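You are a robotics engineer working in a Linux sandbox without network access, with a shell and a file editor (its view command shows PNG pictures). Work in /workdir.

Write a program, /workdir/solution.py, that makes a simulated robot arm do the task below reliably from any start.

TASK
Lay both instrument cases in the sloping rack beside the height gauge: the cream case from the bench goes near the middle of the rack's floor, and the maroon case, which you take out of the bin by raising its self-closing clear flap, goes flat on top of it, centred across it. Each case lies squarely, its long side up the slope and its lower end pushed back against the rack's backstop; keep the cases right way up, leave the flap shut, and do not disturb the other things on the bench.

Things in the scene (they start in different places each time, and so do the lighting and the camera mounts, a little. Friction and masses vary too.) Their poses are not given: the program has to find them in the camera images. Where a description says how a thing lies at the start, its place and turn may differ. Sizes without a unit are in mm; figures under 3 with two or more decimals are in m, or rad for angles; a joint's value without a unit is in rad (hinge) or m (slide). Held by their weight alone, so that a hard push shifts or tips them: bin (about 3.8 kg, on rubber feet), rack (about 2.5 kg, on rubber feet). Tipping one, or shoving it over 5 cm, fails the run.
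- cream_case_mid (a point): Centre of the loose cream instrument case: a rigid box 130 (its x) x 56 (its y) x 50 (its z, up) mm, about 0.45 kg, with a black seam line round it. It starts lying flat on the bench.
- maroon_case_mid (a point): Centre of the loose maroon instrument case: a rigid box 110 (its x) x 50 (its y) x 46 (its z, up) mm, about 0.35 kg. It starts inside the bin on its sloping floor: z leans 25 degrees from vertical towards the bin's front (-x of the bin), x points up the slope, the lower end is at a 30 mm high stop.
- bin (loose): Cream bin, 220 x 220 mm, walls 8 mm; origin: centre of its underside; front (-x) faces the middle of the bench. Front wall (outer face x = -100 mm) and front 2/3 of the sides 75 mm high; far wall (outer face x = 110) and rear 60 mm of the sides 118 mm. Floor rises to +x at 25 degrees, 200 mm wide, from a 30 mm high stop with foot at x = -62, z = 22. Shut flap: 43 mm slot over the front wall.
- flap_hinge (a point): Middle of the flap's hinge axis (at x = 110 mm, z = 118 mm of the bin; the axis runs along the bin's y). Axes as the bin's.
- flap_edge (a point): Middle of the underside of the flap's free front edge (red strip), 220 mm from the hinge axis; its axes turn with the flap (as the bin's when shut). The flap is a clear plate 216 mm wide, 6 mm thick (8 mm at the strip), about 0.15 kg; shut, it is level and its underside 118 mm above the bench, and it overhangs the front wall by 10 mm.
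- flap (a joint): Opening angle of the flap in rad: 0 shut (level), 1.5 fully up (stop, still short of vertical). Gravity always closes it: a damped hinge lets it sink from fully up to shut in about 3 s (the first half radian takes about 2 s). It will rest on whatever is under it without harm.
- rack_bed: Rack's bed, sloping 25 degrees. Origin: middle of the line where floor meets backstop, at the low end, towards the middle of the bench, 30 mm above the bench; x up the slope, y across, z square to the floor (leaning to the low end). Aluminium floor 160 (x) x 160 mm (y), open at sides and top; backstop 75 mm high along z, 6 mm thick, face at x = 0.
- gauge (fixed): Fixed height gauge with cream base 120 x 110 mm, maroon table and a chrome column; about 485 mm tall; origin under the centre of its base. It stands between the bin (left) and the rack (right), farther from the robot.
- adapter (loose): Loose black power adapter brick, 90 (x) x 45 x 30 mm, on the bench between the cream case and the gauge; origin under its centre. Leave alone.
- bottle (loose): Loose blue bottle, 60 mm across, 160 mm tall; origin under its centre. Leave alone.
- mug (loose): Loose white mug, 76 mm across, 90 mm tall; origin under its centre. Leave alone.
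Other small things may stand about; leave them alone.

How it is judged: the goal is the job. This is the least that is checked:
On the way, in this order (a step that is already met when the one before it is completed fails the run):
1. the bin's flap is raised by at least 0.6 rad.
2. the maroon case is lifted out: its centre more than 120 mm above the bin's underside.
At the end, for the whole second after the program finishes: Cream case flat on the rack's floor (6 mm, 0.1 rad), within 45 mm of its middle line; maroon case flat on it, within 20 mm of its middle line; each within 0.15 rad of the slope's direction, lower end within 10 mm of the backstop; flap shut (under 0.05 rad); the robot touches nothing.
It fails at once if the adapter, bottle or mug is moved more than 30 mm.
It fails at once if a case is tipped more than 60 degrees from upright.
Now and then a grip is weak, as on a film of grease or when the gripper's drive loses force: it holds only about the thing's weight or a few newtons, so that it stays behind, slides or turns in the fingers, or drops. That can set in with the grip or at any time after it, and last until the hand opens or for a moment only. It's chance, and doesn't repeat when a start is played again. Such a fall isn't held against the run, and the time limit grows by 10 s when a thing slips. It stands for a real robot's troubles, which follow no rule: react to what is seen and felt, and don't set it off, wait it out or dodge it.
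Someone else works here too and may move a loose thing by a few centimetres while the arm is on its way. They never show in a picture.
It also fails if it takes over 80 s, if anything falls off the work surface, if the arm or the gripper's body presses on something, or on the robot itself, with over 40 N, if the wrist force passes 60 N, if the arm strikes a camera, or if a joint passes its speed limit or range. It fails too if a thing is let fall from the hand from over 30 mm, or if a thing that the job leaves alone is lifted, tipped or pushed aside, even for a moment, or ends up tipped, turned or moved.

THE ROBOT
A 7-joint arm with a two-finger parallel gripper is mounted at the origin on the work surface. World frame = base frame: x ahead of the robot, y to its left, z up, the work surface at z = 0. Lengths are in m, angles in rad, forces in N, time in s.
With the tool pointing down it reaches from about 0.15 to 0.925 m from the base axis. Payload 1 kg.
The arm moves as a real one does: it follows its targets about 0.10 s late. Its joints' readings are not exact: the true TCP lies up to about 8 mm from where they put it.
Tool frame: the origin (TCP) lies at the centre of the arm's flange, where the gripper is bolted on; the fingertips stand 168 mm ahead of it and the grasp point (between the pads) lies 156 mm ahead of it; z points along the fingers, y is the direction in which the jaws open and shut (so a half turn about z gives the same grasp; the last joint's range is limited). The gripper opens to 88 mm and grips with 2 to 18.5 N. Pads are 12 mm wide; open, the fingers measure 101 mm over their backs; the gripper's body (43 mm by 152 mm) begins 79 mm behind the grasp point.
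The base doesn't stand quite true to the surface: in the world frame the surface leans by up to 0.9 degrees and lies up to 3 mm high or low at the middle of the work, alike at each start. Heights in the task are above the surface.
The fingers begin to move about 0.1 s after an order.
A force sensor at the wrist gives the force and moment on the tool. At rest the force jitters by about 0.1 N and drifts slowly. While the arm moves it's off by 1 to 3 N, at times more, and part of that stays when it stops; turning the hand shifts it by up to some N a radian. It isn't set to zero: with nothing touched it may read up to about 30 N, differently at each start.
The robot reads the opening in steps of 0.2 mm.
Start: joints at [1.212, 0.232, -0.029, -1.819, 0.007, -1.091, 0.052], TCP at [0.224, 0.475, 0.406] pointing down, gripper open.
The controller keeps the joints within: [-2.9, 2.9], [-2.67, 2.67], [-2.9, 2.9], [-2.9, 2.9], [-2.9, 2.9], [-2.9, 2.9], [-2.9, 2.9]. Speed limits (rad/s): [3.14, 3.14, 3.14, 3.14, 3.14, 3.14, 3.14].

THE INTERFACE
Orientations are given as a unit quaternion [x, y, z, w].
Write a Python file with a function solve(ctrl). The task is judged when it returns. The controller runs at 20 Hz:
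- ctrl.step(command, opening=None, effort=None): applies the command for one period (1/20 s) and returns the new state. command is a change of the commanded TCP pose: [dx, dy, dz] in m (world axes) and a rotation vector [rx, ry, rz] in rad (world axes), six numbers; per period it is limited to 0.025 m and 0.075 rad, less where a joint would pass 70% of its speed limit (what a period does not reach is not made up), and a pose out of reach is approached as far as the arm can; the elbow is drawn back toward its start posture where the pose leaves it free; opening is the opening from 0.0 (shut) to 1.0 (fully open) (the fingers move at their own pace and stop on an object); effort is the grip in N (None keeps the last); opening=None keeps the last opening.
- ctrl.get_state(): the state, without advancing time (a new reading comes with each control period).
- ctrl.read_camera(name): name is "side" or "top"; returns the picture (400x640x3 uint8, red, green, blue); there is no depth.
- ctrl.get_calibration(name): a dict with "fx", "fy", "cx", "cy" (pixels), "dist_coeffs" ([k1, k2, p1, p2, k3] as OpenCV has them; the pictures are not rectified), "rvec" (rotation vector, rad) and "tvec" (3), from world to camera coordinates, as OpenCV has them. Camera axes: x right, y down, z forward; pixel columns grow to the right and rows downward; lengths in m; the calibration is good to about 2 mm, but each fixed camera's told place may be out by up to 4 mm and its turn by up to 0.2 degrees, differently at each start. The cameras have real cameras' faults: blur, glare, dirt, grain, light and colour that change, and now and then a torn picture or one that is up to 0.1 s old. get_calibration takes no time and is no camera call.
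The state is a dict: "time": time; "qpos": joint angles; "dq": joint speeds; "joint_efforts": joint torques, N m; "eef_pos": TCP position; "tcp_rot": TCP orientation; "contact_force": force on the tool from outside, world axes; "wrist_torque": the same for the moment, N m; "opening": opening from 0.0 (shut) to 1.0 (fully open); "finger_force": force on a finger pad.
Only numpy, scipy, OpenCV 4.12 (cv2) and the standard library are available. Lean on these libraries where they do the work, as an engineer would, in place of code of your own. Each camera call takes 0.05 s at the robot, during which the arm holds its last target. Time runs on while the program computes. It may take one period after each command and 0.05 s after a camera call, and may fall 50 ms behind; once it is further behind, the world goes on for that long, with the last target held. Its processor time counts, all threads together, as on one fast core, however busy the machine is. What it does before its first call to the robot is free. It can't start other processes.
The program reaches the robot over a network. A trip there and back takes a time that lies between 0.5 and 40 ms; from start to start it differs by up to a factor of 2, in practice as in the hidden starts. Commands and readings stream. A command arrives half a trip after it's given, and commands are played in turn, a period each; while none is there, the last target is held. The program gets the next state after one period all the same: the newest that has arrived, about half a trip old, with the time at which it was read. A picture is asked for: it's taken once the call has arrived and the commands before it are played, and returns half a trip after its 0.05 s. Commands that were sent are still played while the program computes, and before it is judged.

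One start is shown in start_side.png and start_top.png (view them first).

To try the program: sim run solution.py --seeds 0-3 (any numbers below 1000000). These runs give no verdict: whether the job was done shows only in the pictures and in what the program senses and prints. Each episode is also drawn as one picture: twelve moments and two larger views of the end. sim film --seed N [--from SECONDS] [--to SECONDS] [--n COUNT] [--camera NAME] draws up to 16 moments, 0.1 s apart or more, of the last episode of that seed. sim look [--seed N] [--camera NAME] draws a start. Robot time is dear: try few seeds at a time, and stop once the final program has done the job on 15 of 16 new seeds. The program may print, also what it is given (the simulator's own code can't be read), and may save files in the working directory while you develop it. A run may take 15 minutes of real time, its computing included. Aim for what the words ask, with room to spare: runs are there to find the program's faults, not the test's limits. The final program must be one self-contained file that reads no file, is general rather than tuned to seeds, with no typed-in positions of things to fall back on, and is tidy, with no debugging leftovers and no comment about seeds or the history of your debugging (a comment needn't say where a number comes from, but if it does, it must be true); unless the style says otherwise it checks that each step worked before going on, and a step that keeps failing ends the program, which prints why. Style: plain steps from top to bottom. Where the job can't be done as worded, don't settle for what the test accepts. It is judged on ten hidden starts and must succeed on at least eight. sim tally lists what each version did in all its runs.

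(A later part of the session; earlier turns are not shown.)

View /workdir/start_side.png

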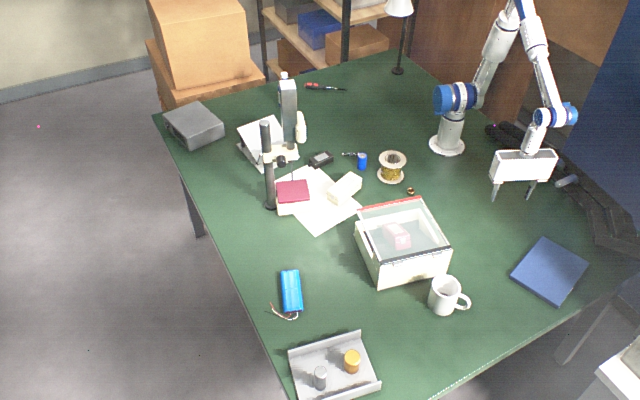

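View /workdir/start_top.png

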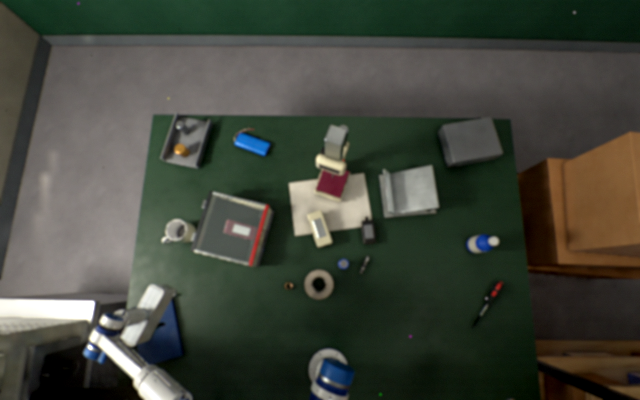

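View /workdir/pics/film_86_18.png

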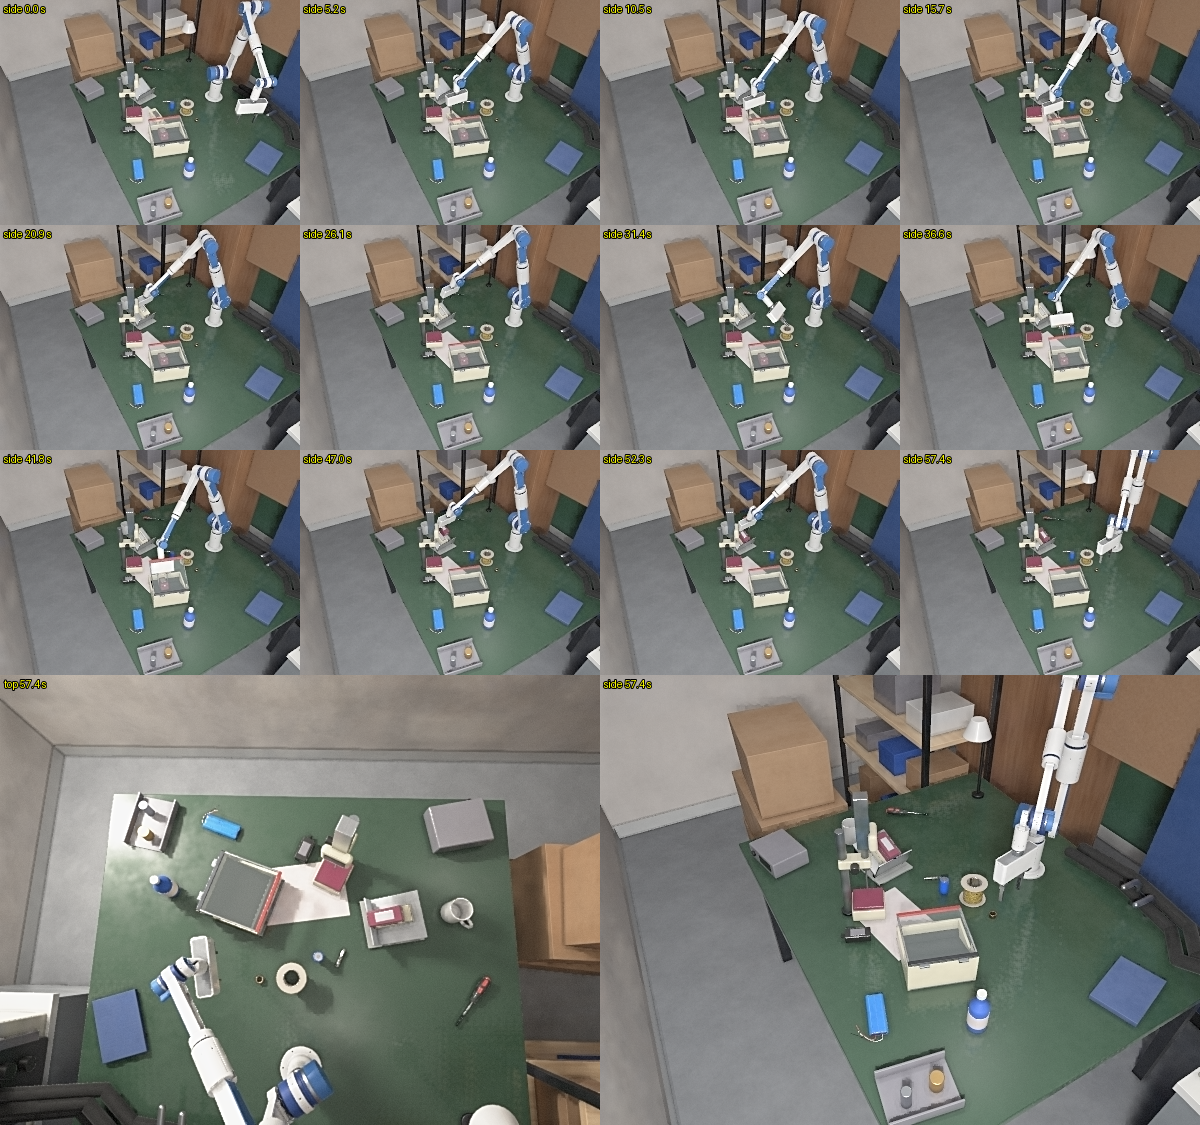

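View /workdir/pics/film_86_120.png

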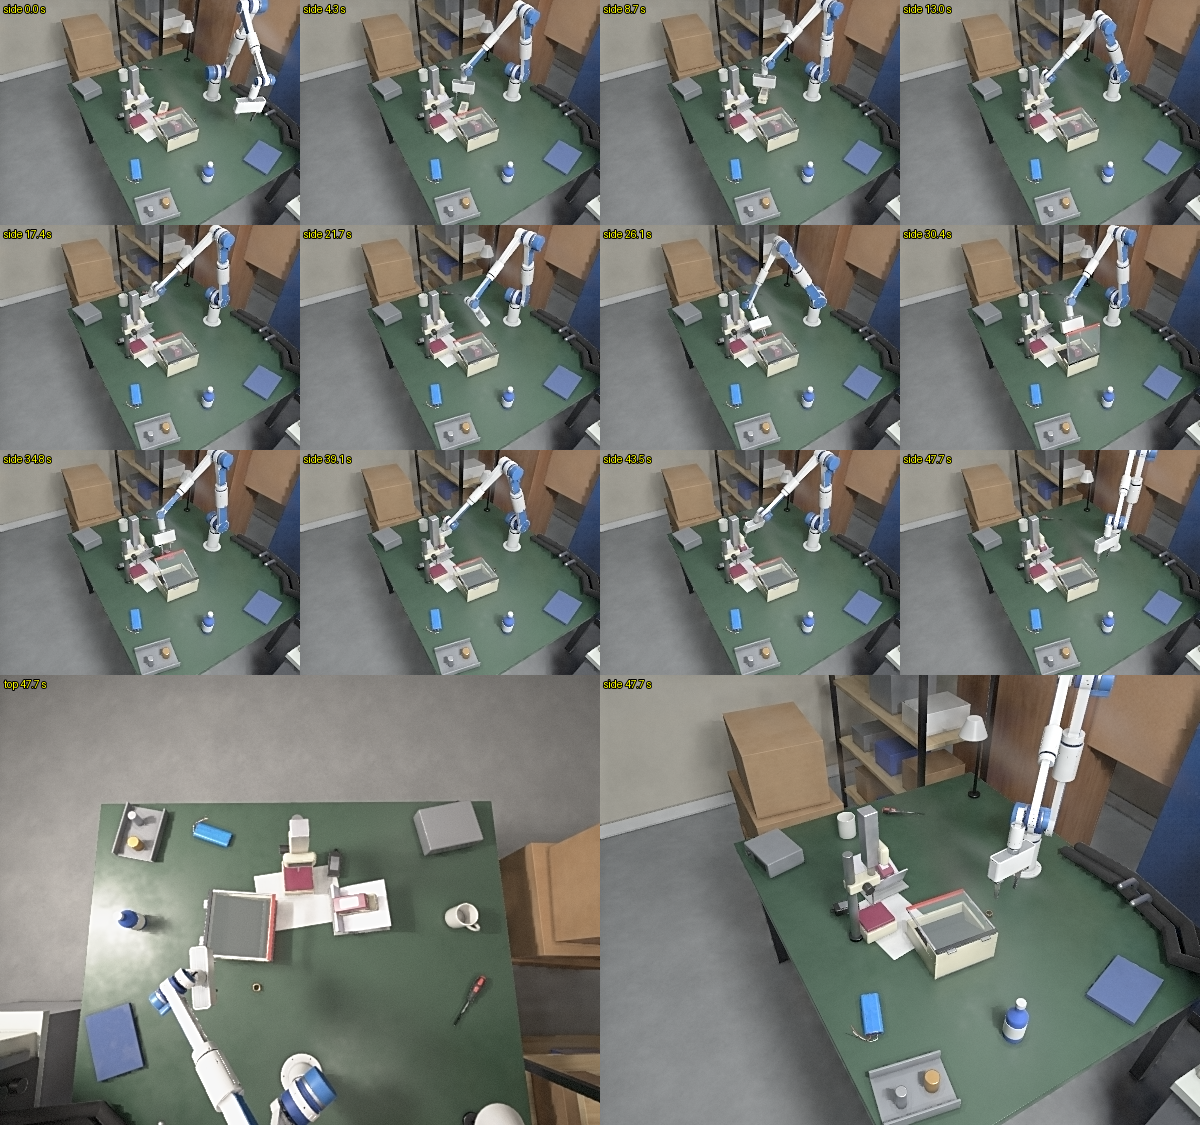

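```bash
cd /workdir && cat lg.py; python3 lg.py 18 10.5 27 | awk 'NR%2==1' | cut -c1-170 | head -170
```

```text
import pickle,sys,numpy as np
np.set_printoptions(precision=1,suppress=True,linewidth=200)
d=pickle.load(open(f'data/run{sys.argv[1]}.pkl','rb'));L=d['log']
if len(sys.argv)>2:
    a,b=map(float,sys.argv[2:4])
    for s in L:
        if a<=s['time']<=b: print('%.2f'%s['time'],s['st'][1:3],s['pose'][:3]*1e3,s['contact_force'],s['wrist_torque']*100,'%.1f %.1f'%(s['opening']*88,s['finger_force']))
else:
    import itertools
    for k,g in itertools.groupby(L,key=lambda s:tuple(s['st'][2:])):
        g=list(g);F=np.array([s['contact_force'] for s in g]);i=np.linalg.norm(F-F[0],axis=1).argmax()
        print('%5.2f-%5.2f'%(g[0]['time'],g[-1]['time']),g[0]['st'][1][0],k[:2],g[-1]['pose'][:3]*1e3,'dF',F[i]-F[0],'gap %.1f %.1f'%(g[-1]['opening']*88,g[-1]['finger_force']),'q7 %.2f'%g[-1]['qpos'][6])
10.62 [('wait', 455), ('look', 545)] [565.4  21.3  96. ] [-3.  -5.2  0.4] [-1.6  1.2  7.3] 80.0 0.0
10.72 [('move', 484), ('pick_up', 833)] [568.1  28.   99.3] [-3.2 -5.   0.6] [-1.4  1.6  7.5] 80.0 0.0
10.82 [('move', 484), ('pick_up', 833)] [567.8  27.1  95.8] [-3.4 -5.1  0.7] [-1.7  1.7  8.1] 80.0 0.0
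10.92 [('move', 484), ('pick_up', 833)] [566.8  24.7  86.3] [-2.2 -5.3  0.3] [-2.3  1.8  8.6] 80.0 0.0
11.02 [('move', 484), ('pick_up', 833)] [565.8  22.3  76.8] [-1.9 -5.6 -0.7] [-3.1  1.7  8.4] 80.0 0.0
11.12 [('move', 484), ('pick_up', 833)] [565.4  21.4  73.2] [-3.  -5.9 -0.1] [-2.1  2.1  9.4] 80.0 0.0
11.22 [('move', 484), ('pick_up', 834)] [565.4  21.3  72.9] [-3.1 -5.6  0.5] [-2.1  1.6  9.3] 80.0 0.0
11.32 [('move', 484), ('pick_up', 834)] [565.4  21.3  71.6] [-3.1 -5.5  0.9] [-2.4  2.1  9. ] 80.0 0.0
11.42 [('move', 484), ('pick_up', 834)] [565.4  21.3  68. ] [-3.5 -5.4  0.6] [-2.5  0.4  8.5] 80.0 0.0
11.52 [('move', 484), ('pick_up', 834)] [565.4  21.3  63.1] [-3.  -5.6  0.8] [-2.   0.5  9.1] 80.0 0.0
11.62 [('move', 484), ('pick_up', 834)] [565.4  21.3  58.2] [-2.9 -4.8  1.2] [-2.7  1.8  8.6] 80.0 0.0
11.72 [('move', 484), ('pick_up', 834)] [565.4  21.3  53.2] [-2.5 -5.1  0.1] [-3.   2.5  9.2] 80.0 0.0
11.82 [('move', 484), ('pick_up', 834)] [565.4  21.3  48.3] [-3.2 -5.   0.4] [-1.2  2.4  9. ] 80.0 0.0
11.92 [('move', 484), ('pick_up', 834)] [565.4  21.3  43.4] [-3.4 -4.8 -0.5] [-1.7  1.5  7.8] 80.0 0.0
12.02 [('move', 484), ('pick_up', 834)] [565.4  21.3  38.4] [-3.1 -5.5  0.7] [-2.7  0.7  9.5] 80.0 0.0
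12.12 [('move', 484), ('pick_up', 834)] [565.4  21.3  34. ] [-3.1 -5.1  0.3] [-2.4  0.6  8.6] 80.0 0.0
12.22 [('move', 484), ('pick_up', 834)] [565.4  21.3  31.5] [-3.  -5.6  0.1] [-1.5  0.3  8.5] 80.0 0.0
12.32 [('load', 510), ('grip_and_weigh', 789)] [565.4  21.3  31. ] [-3.3 -5.5  0.3] [-3.   1.5  8. ] 80.0 0.0
12.42 [('load', 510), ('grip_and_weigh', 789)] [565.4  21.3  31. ] [-3.2 -5.4  0.5] [-2.8  2.6  9.1] 80.0 0.0
12.52 [('wait', 455), ('jaws', 459)] [565.4  21.3  31. ] [-3.3 -5.4  0.4] [-2.1  2.3  7.2] 80.0 0.0
12.62 [('wait', 455), ('jaws', 459)] [565.4  21.3  31. ] [-3.1 -5.2  0.3] [-1.2  1.7  7.9] 75.8 0.0
12.72 [('wait', 455), ('jaws', 459)] [565.4  21.3  31. ] [-3.  -5.4  0.5] [-1.   0.7  7.9] 59.8 0.0
12.82 [('wait', 455), ('jaws', 459)] [565.4  21.3  31. ] [-3.7 -5.2  1.2] [ 2.2 -0.6  8.1] 55.7 18.5
12.92 [('wait', 455), ('jaws', 459)] [565.4  21.3  31. ] [-3.5 -5.3  0.9] [ 0.7 -3.4  8. ] 55.7 18.5
13.02 [('move', 484), ('grip_and_weigh', 791)] [565.4  21.3  31.1] [-3.3 -5.4  0.4] [-0.2 -6.7  7.2] 55.7 18.5
13.12 [('move', 484), ('grip_and_weigh', 791)] [565.4  21.3  32.7] [-2.6 -5.6 -2.1] [ -1.2 -14.5   9.5] 55.7 18.5
13.22 [('move', 484), ('grip_and_weigh', 791)] [565.4  21.3  37.1] [-2.8 -5.4 -4. ] [1.1 0.4 9.3] 55.7 18.5
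13.32 [('move', 484), ('grip_and_weigh', 791)] [565.4  21.3  42.4] [-3.  -5.4 -3.6] [2.5 4.  7.7] 55.7 18.5
13.42 [('move', 484), ('grip_and_weigh', 791)] [565.4  21.3  45.4] [-3.1 -5.3 -3.6] [ 0.7 -0.8  8.8] 55.7 18.5
13.52 [('load', 510), ('grip_and_weigh', 792)] [565.4  21.3  46. ] [-3.  -5.5 -3.2] [0.3 0.4 8.9] 55.7 18.5
13.62 [('load', 510), ('grip_and_weigh', 792)] [565.4  21.3  46. ] [-3.1 -5.7 -3.5] [1.2 0.8 8.3] 55.7 18.5
13.72 [('touch', 499), ('grip_and_weigh', 804)] [565.4  21.3  46. ] [-3.3 -5.5 -3.7] [1.9 1.2 8. ] 55.7 18.5
13.82 [('touch', 499), ('grip_and_weigh', 804)] [565.4  21.3  43. ] [-3.4 -5.7 -3.7] [1.5 0.2 8.1] 55.7 18.5
13.92 [('touch', 499), ('grip_and_weigh', 804)] [565.4  21.3  40. ] [-2.7 -5.1 -3.6] [1.3 2.  8.8] 55.7 18.5
14.02 [('touch', 499), ('grip_and_weigh', 804)] [565.4  21.3  37. ] [-2.8 -5.8 -3.5] [ 1.3 -0.1  8.6] 55.7 18.5
14.12 [('touch', 499), ('grip_and_weigh', 804)] [565.4  21.3  34. ] [-2.9 -6.1 -3.2] [1.1 1.4 9. ] 55.7 18.5
14.22 [('touch', 499), ('grip_and_weigh', 804)] [565.4  21.3  31. ] [-3.1 -5.9 -3.6] [0.7 0.3 9. ] 55.7 18.5
14.32 [('touch', 499), ('grip_and_weigh', 804)] [565.4  21.3  31. ] [-3.4 -5.6 -2.1] [0.2 1.2 9.2] 55.7 18.5
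14.42 [('wait', 455), ('jaws', 459)] [565.4  21.3  31. ] [-3.1 -5.5 -3. ] [-1.8  1.6  9.3] 55.7 18.5
14.52 [('wait', 455), ('jaws', 459)] [565.4  21.3  31. ] [-3.  -5.8  0.9] [-3.2  1.5  8.7] 67.4 0.0
14.62 [('wait', 455), ('jaws', 459)] [565.4  21.3  31. ] [-3.2 -5.5  0.3] [-2.4  1.1  9.5] 78.2 0.0
14.72 [('wait', 455), ('jaws', 459)] [565.4  21.3  31. ] [-3.3 -5.6  0.3] [-1.8  2.1  8.7] 79.7 0.0
14.82 [('move', 484), ('grip_and_weigh', 807)] [565.4  21.2  31. ] [-3.1 -5.6  0.3] [-1.7  0.7  8.5] 80.0 0.0
14.92 [('move', 484), ('grip_and_weigh', 807)] [565.3  19.7  31. ] [-2.9 -5.6  0.1] [-1.   1.8  8. ] 80.0 0.0
15.02 [('move', 484), ('grip_and_weigh', 807)] [565.1  15.5  31. ] [-3.9 -5.4 -0.1] [-0.6  2.1  7.8] 80.0 0.0
15.12 [('move', 484), ('grip_and_weigh', 807)] [564.9  10.   31. ] [-2.9 -5.3  0.7] [-2.   1.3  8.8] 80.0 0.0
15.22 [('move', 484), ('grip_and_weigh', 807)] [564.7   4.8  31. ] [-3.2 -5.8 -0. ] [-1.3  1.   8.4] 80.0 0.0
15.32 [('move', 484), ('grip_and_weigh', 807)] [564.6   2.   31. ] [-2.7 -5.3 -0. ] [-3.4  1.6  8. ] 80.0 0.0
15.42 [('load', 510), ('grip_and_weigh', 789)] [564.6   1.4  31. ] [-3.1 -5.6  0.2] [-2.7  1.   8.6] 80.0 0.0
15.52 [('load', 510), ('grip_and_weigh', 789)] [564.6   1.4  31. ] [-3.1 -5.4  0.3] [-1.8 -0.3  7.5] 80.0 0.0
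15.62 [('wait', 455), ('jaws', 459)] [564.6   1.4  31. ] [-3.3 -5.4  0.1] [-2.   0.8  9.5] 80.0 0.0
15.72 [('wait', 455), ('jaws', 459)] [564.6   1.4  31. ] [-3.3 -5.6  0.3] [-2.2  1.2  7.9] 75.8 0.0
15.82 [('wait', 455), ('jaws', 459)] [564.6   1.4  31. ] [-3.3 -5.3  0.4] [-3.6  0.9  8.4] 59.8 0.0
15.92 [('wait', 455), ('jaws', 459)] [564.6   1.4  31. ] [-3.3 -5.4  0.4] [-3.2  0.3  8.1] 55.7 18.5
16.02 [('wait', 455), ('jaws', 459)] [564.6   1.4  31. ] [-3.3 -5.5  0.5] [-3.1  2.3  8.2] 55.7 18.5
16.12 [('move', 484), ('grip_and_weigh', 791)] [564.6   1.4  31.1] [-3.3 -5.4 -0.1] [-3.7  0.8  9.2] 55.7 18.5
16.22 [('move', 484), ('grip_and_weigh', 791)] [564.6   1.4  32.7] [-2.9 -5.2 -3.9] [-4.8 -0.7  7. ] 55.7 18.5
16.32 [('move', 484), ('grip_and_weigh', 791)] [564.6   1.4  37.1] [-2.6 -5.4 -4.5] [-7.4  0.1  8.9] 55.7 18.5
16.42 [('move', 484), ('grip_and_weigh', 791)] [564.6   1.4  42.4] [-3.6 -5.5 -3.7] [-6.7  3.2  9.5] 55.7 18.5
16.52 [('move', 484), ('grip_and_weigh', 791)] [564.6   1.4  45.4] [-2.2 -5.6 -3.8] [-5.5  0.   8.8] 55.7 18.5
16.62 [('load', 510), ('grip_and_weigh', 792)] [564.6   1.4  46. ] [-3.1 -5.7 -3.7] [-5.6  0.1  9.4] 55.7 18.5
16.72 [('load', 510), ('grip_and_weigh', 792)] [564.6   1.4  46. ] [-2.9 -5.8 -3.7] [-7.   2.1  9.5] 55.7 18.5
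16.82 [('move', 484), ('travel', 749)] [564.6   1.4  46. ] [-3.  -5.7 -3.9] [-8.4  1.2  9.2] 55.7 18.5
16.92 [('move', 484), ('travel', 749)] [564.6   1.4  49.8] [-3.2 -5.3 -5.2] [-6.5 -0.8  8.4] 55.7 18.5
17.02 [('move', 484), ('travel', 749)] [564.6   1.4  69. ] [-3.7 -4.9 -5.2] [-8.1  1.8  8.6] 55.7 18.5
17.12 [('move', 484), ('travel', 749)] [564.6   1.4 101.7] [-3.2 -5.5 -4.7] [-7.4  2.1  8.1] 55.7 18.5
17.22 [('move', 484), ('travel', 749)] [564.6   1.4 134.2] [-3.2 -5.6 -3.9] [-7.4 -1.   8.9] 55.7 18.5
17.32 [('move', 484), ('travel', 749)] [564.6   1.4 160.8] [-3.9 -6.3 -2.8] [-6.8  1.3  8.9] 55.7 18.5
17.42 [('move', 484), ('travel', 749)] [564.6   1.4 179.8] [-2.4 -5.5 -2.9] [-6.2  3.2  7.7] 55.7 18.5
17.52 [('move', 484), ('travel', 749)] [564.6   1.4 189.3] [-2.9 -4.7 -2.2] [-6.5  1.3  8.2] 55.7 18.5
17.62 [('move', 484), ('travel', 749)] [558.1   1.4 190. ] [-0.9 -4.6 -3.7] [ -7.2 -21.    7.5] 55.7 18.5
17.72 [('move', 484), ('travel', 749)] [529.8   1.4 190. ] [-2.3 -5.5 -3.9] [ -6.6 -15.4   7.4] 55.7 18.5
17.82 [('move', 484), ('travel', 749)] [493.5   1.4 190. ] [-3.6 -4.  -4.1] [-7.9  1.9  9.8] 55.7 18.5
17.92 [('move', 484), ('travel', 749)] [465.7   1.4 190. ] [-3.7 -5.2 -4.9] [-6.6 20.3  9.3] 55.7 18.5
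18.02 [('move', 484), ('travel', 749)] [459.8   0.6 190. ] [-4.5 -5.2 -4. ] [-0.8 22.1  9.5] 55.7 18.5
18.12 [('move', 484), ('travel', 749)] [459.8  -9.4 190. ] [-2.7 -4.2 -2.3] [7.6 0.4 8.8] 55.7 18.5
18.22 [('move', 484), ('travel', 749)] [459.8 -28.6 190. ] [-3.6 -5.2 -1.8] [5.7 0.3 7.2] 55.7 18.5
18.32 [('move', 484), ('travel', 749)] [459.8 -55.3 190. ] [-3.8 -5.8 -3.5] [7.6 0.9 8.5] 55.7 18.5
18.42 [('move', 484), ('travel', 749)] [459.8 -87.4 190. ] [-3.5 -5.3 -4.7] [10.8  0.6  6.7] 55.7 18.5
18.52 [('move', 484), ('travel', 749)] [ 459.8 -122.8  190. ] [-1.9 -5.1 -3.7] [14.3  0.1  6.4] 55.7 18.5
18.62 [('move', 484), ('travel', 749)] [ 459.8 -159.6  190. ] [-2.1 -5.4 -3.1] [18.8  0.3  6.6] 55.7 18.5
18.72 [('move', 484), ('travel', 749)] [ 459.8 -195.7  190. ] [-2.7 -7.4 -4.1] [21.3  1.5  6.9] 55.7 18.5
18.82 [('move', 484), ('travel', 749)] [ 459.8 -229.2  190. ] [-3.5 -6.3 -4. ] [24.8  2.2  5.3] 55.7 18.5
18.92 [('move', 484), ('travel', 749)] [ 459.8 -258.   190. ] [-3.3 -7.2 -3.8] [28.3  2.1  5.2] 55.7 18.5
19.02 [('move', 484), ('travel', 749)] [ 459.8 -280.2  190. ] [-2.6 -6.2 -3.1] [30.4  4.2  4.3] 55.7 18.5
19.12 [('move', 484), ('travel', 749)] [ 459.8 -293.7  190. ] [-2.1 -7.3 -4.2] [29.8  5.8  4.6] 55.7 18.5
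19.22 [('move', 484), ('travel', 749)] [ 461.4 -296.9  190. ] [-3.9 -6.2 -4. ] [33.3 18.4 -1.3] 55.7 18.5
19.32 [('move', 484), ('travel', 749)] [ 484.1 -296.9  190. ] [-2.9 -6.6 -4.6] [38.5 19.1 -0.1] 55.7 18.5
19.42 [('move', 484), ('travel', 749)] [ 500.1 -296.9  190. ] [-1.7 -5.9 -3.4] [ 42.  -12.8  13.4] 55.7 18.5
19.52 [('wait', 455), ('look', 542)] [ 503.  -296.9  190. ] [-1.8 -5.7 -4. ] [44.2 -5.4 10.4] 55.7 18.5
19.62 [('wait', 455), ('look', 542)] [ 503.  -296.9  190. ] [-3.  -6.2 -3.7] [39.9  2.3  5.2] 55.7 18.5
20.02 [('wait', 455), ('look', 545)] [ 503.  -296.9  190. ] [-3.2 -5.8 -3.7] [41.6  5.   5. ] 55.7 18.5
20.12 [('move', 484), ('lay_in_rack', 898)] [ 500.  -304.   186.5] [-3.1 -5.9 -3.7] [42.3  6.1  5. ] 55.7 18.5
20.23 [('move', 484), ('lay_in_rack', 898)] [ 501.4 -300.6  188.3] [-3.4 -6.7 -4. ] [35.9  8.3  4.6] 55.7 18.5
20.32 [('move', 484), ('lay_in_rack', 898)] [ 503.  -296.9  189.9] [-2.7 -5.8 -3.7] [46.8  5.6  5.3] 55.7 18.5
20.43 [('move', 484), ('lay_in_rack', 898)] [ 503.  -296.9  187.2] [-3.7 -5.9 -3.3] [40.9 13.7  2.1] 55.7 18.5
20.52 [('move', 484), ('lay_in_rack', 898)] [ 503.  -296.9  180.4] [-2.8 -5.2 -3.1] [39.   3.4  4.9] 55.7 18.5
20.62 [('move', 484), ('lay_in_rack', 898)] [ 503.  -296.9  168.8] [-3.5 -5.3 -4. ] [40.1  6.5  6.3] 55.7 18.5
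20.73 [('move', 484), ('lay_in_rack', 898)] [ 503.  -296.9  152.3] [-2.4 -5.5 -3.1] [40.9  6.7  4.2] 55.7 18.5
20.82 [('move', 484), ('lay_in_rack', 898)] [ 503.  -296.9  136.2] [-2.1 -6.1 -4.7] [43.2  5.9  5.7] 55.7 18.5
20.93 [('move', 484), ('lay_in_rack', 898)] [ 503.  -296.9  129.5] [-3.8 -5.4 -3.8] [46.9  8.1  5. ] 55.7 18.5
21.02 [('wait', 455), ('lay_in_rack', 902)] [ 503.  -296.9  129.1] [-3.1 -5.9 -4.2] [42.4  3.7  6. ] 55.7 18.5
21.12 [('wait', 455), ('lay_in_rack', 902)] [ 503.  -296.9  129.1] [-2.9 -6.1 -3.7] [40.4  4.2  5.5] 55.7 18.5
21.23 [('touch', 499), ('lay_in_rack', 903)] [ 503.1 -297.4  127.9] [-3.3 -6.  -3.2] [40.   3.9  6.2] 55.7 18.5
21.32 [('touch', 499), ('lay_in_rack', 903)] [ 503.2 -298.5  125.7] [-3.2 -5.4 -2.9] [41.1  6.5  5.2] 55.7 18.5
21.43 [('touch', 499), ('lay_in_rack', 903)] [ 503.4 -299.5  123.4] [-2.7 -6.2 -3.4] [41.9  6.2  4.4] 55.7 18.5
21.52 [('touch', 499), ('lay_in_rack', 903)] [ 503.6 -300.5  121.2] [-3.2 -5.9 -3.3] [42.2  6.4  4.4] 55.7 18.5
21.62 [('touch', 499), ('lay_in_rack', 903)] [ 503.8 -301.6  119. ] [-3.1 -6.2 -3.6] [42.1  6.7  5.9] 55.7 18.5
21.73 [('touch', 499), ('lay_in_rack', 903)] [ 504.  -302.6  116.7] [-3.3 -5.7 -3.7] [40.6  6.5  5.2] 55.7 18.5
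21.82 [('touch', 499), ('lay_in_rack', 903)] [ 504.2 -303.6  114.5] [-2.6 -5.7 -3.2] [40.7  7.   5.5] 55.7 18.5
21.93 [('touch', 499), ('lay_in_rack', 903)] [ 504.4 -304.7  112.2] [-2.7 -5.7 -4. ] [42.   5.   3.7] 55.7 18.5
22.02 [('touch', 499), ('lay_in_rack', 903)] [ 504.6 -305.7  110. ] [-3.1 -6.1 -3.5] [41.4  7.4  5.7] 55.7 18.5
22.12 [('touch', 499), ('lay_in_rack', 903)] [ 504.7 -306.7  107.7] [-3.3 -6.  -3.5] [41.3  6.9  5.6] 55.7 18.5
22.23 [('touch', 499), ('lay_in_rack', 903)] [ 504.9 -307.7  105.5] [-3.  -6.3 -3. ] [41.2  6.1  4.5] 55.7 18.5
22.32 [('touch', 499), ('lay_in_rack', 903)] [ 505.1 -308.8  103.2] [-3.1 -6.  -3.9] [41.9  5.6  4.6] 55.7 18.5
22.43 [('touch', 499), ('lay_in_rack', 903)] [ 505.3 -309.8  101. ] [-3.3 -5.3 -2.9] [41.3  5.6  5.6] 55.7 18.5
22.52 [('touch', 499), ('lay_in_rack', 903)] [ 505.5 -310.8   98.8] [-3.1 -5.7 -3.6] [42.   6.7  3.6] 55.7 18.5
22.62 [('touch', 499), ('lay_in_rack', 903)] [ 505.7 -311.9   96.5] [-3.  -5.8 -3.8] [42.4  5.7  5.4] 55.7 18.5
22.73 [('touch', 499), ('lay_in_rack', 903)] [ 505.9 -312.9   94.3] [-3.  -5.5 -4. ] [42.4  4.6  5.2] 55.7 18.5
22.82 [('touch', 499), ('lay_in_rack', 903)] [ 506.1 -313.9   92. ] [-3.2 -6.  -3.4] [41.5  5.4  4.1] 55.7 18.5
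22.93 [('stop', 491), ('touch', 502)] [ 506.2 -315.    89.8] [-7.8  4.3 13.2] [ 70.1 110.5 -44.2] 55.7 18.5
23.02 [('move', 484), ('lay_in_rack', 908)] [ 506.4 -313.4   92.9] [-4.1 -2.9  2.4] [47.5 34.1 -8.8] 55.7 18.5
23.12 [('move', 484), ('lay_in_rack', 908)] [ 506.3 -313.    93.8] [-2.6 -5.5 -3.5] [42.9  0.7  6.1] 55.7 18.5
23.23 [('move', 484), ('lay_in_rack', 908)] [ 506.2 -312.4   95.1] [-3.3 -5.9 -4. ] [41.8  6.3  6. ] 55.7 18.5
23.32 [('wait', 455), ('lay_in_rack', 909)] [ 506.1 -312.2   95.5] [-2.8 -5.8 -3.8] [41.4  4.5  3.9] 55.7 18.5
23.43 [('wait', 455), ('lay_in_rack', 909)] [ 506.1 -312.2   95.5] [-3.4 -6.1 -3.8] [42.7  5.2  4.4] 55.7 18.5
23.52 [('touch', 499), ('lay_in_rack', 910)] [ 505.9 -311.1   95. ] [-3.9 -6.  -3.4] [40.   5.   2.9] 55.7 18.5
23.62 [('touch', 499), ('lay_in_rack', 910)] [ 505.5 -308.9   94. ] [-3.5 -6.3 -3.3] [41.5  3.6  5.2] 55.7 18.5
23.73 [('touch', 499), ('lay_in_rack', 910)] [ 505.1 -306.6   92.9] [-2.7 -6.4 -3. ] [41.8  6.4  5.2] 55.7 18.5
23.82 [('touch', 499), ('lay_in_rack', 910)] [ 504.7 -304.4   91.8] [-2.4 -8.9 -2.2] [-0.9 -3.5 -0.9] 55.7 18.5
23.93 [('touch', 499), ('lay_in_rack', 910)] [ 504.3 -302.2   90.8] [ -1.8 -10.8  -1.8] [-35.5 -17.2  -6.2] 55.7 18.5
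24.02 [('touch', 499), ('lay_in_rack', 911)] [ 505.3 -305.2   93.5] [-1.8 -8.6 -2.1] [  5.4 -17.5   2.3] 55.7 18.5
24.12 [('touch', 499), ('lay_in_rack', 911)] [ 505.4 -306.    91.7] [-2.4 -7.9 -1.5] [ 3.3 -6.9  0.4] 55.7 18.5
24.23 [('touch', 499), ('lay_in_rack', 911)] [ 505.6 -306.8   89.9] [-2.7 -8.9 -1.1] [-19.8  -6.2  -3.3] 55.7 18.5
24.32 [('touch', 499), ('lay_in_rack', 911)] [ 505.7 -307.7   88.1] [-7.3 -2.  12.9] [-15.8  90.5 -47.7] 55.7 18.5
24.43 [('wait', 455), ('jaws', 459)] [ 505.6 -307.1   89.8] [-5.8 -4.1  8.3] [-19.4  71.2 -36.6] 55.7 18.5
24.52 [('wait', 455), ('jaws', 459)] [ 505.6 -307.1   89.8] [-3.2 -5.8  0.3] [16.4 -0.4  6.2] 59.8 0.0
24.62 [('wait', 455), ('jaws', 459)] [ 505.6 -307.1   89.8] [-3.3 -6.2  0.3] [18.   1.5  6.3] 75.0 0.0
24.73 [('wait', 455), ('jaws', 459)] [ 505.6 -307.1   89.8] [-2.7 -6.1  0.4] [17.5  1.1  6.6] 79.3 0.0
24.82 [('move', 484), ('lay_in_rack', 914)] [ 505.6 -307.1   89.8] [-2.8 -6.   0.6] [16.   2.7  6.7] 80.0 0.0
24.93 [('move', 484), ('lay_in_rack', 914)] [ 505.6 -307.1   91.2] [-2.5 -6.   0.2] [17.2  0.9  6.6] 80.0 0.0
25.02 [('move', 484), ('lay_in_rack', 914)] [ 505.6 -307.1   98.7] [-2.6 -5.8 -0.2] [17.9  0.6  5.5] 80.0 0.0
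25.12 [('move', 484), ('lay_in_rack', 914)] [ 505.6 -307.1  112.3] [-2.7 -6.3  0.3] [16.2  1.5  5.2] 80.0 0.0
25.23 [('move', 484), ('lay_in_rack', 914)] [ 505.6 -307.1  127.3] [-2.6 -6.4  1.2] [15.8  0.7  4.8] 80.0 0.0
25.32 [('move', 484), ('lay_in_rack', 914)] [ 505.6 -307.1  140.8] [-2.6 -5.4  0.3] [16.   0.2  6. ] 80.0 0.0
25.43 [('move', 484), ('lay_in_rack', 914)] [ 505.6 -307.1  148.3] [-3.6 -5.7  0.4] [15.1  0.4  6.7] 80.0 0.0
25.52 [('move', 484), ('travel', 749)] [ 505.6 -307.1  149.8] [-3.2 -5.8  0.5] [15.4  0.4  6.2] 80.0 0.0
25.62 [('move', 484), ('travel', 749)] [ 505.6 -307.1  154.1] [-2.9 -6.  -0.1] [18.6  1.6  5.5] 80.0 0.0
25.73 [('move', 484), ('travel', 749)] [ 505.6 -307.1  174.7] [-2.1 -5.5  0. ] [18.4  1.4  4.8] 80.0 0.0
25.82 [('move', 484), ('travel', 749)] [ 504.4 -307.1  190. ] [-1.1 -6.4  2.1] [ 11.5 -10.1  10.8] 80.0 0.0
25.93 [('move', 484), ('travel', 749)] [ 469.5 -307.1  190. ] [-1.6 -6.1  0.3] [16.6 -3.1  8.2] 80.0 0.0
26.02 [('move', 484), ('travel', 749)] [ 451.5 -306.4  190. ] [-4.5 -6.3  0.7] [15.4  7.4  2.6] 80.0 0.0
26.12 [('move', 484), ('travel', 749)] [ 438.8 -302.8  190.2] [-3.8 -5.8  0.9] [15.2  1.4  6.1] 80.0 0.0
26.23 [('move', 484), ('travel', 749)] [ 426.8 -295.9  190.6] [-2.4 -5.3  1.2] [14.7  2.   5.9] 80.0 0.0
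26.32 [('move', 484), ('travel', 749)] [ 415.5 -285.8  191.1] [-3.3 -5.9  1.5] [14.9  1.7  5.5] 80.0 0.0
26.43 [('move', 484), ('travel', 749)] [ 404.8 -272.6  191.9] [-2.  -6.6  0. ] [15.2  0.5  6.2] 80.0 0.0
26.52 [('move', 484), ('travel', 749)] [ 394.9 -256.3  192.7] [-3.8 -6.   0.5] [14.2  1.5  5.3] 80.0 0.0
26.62 [('move', 484), ('travel', 749)] [ 385.7 -237.   193.8] [-4.4 -7.   1.1] [13.   1.6  6. ] 80.0 0.0
26.73 [('move', 484), ('travel', 749)] [ 377.2 -214.6  195. ] [-3.2 -6.4  0.5] [12.1  0.6  4.7] 80.0 0.0
26.82 [('move', 484), ('travel', 749)] [ 369.4 -189.1  196.4] [-2.  -6.5  0.4] [12.1  1.2  5.6] 80.0 0.0
26.93 [('move', 484), ('travel', 749)] [ 362.2 -160.8  197.9] [-3.  -5.4  0.8] [11.1  1.8  5.6] 80.0 0.0
```

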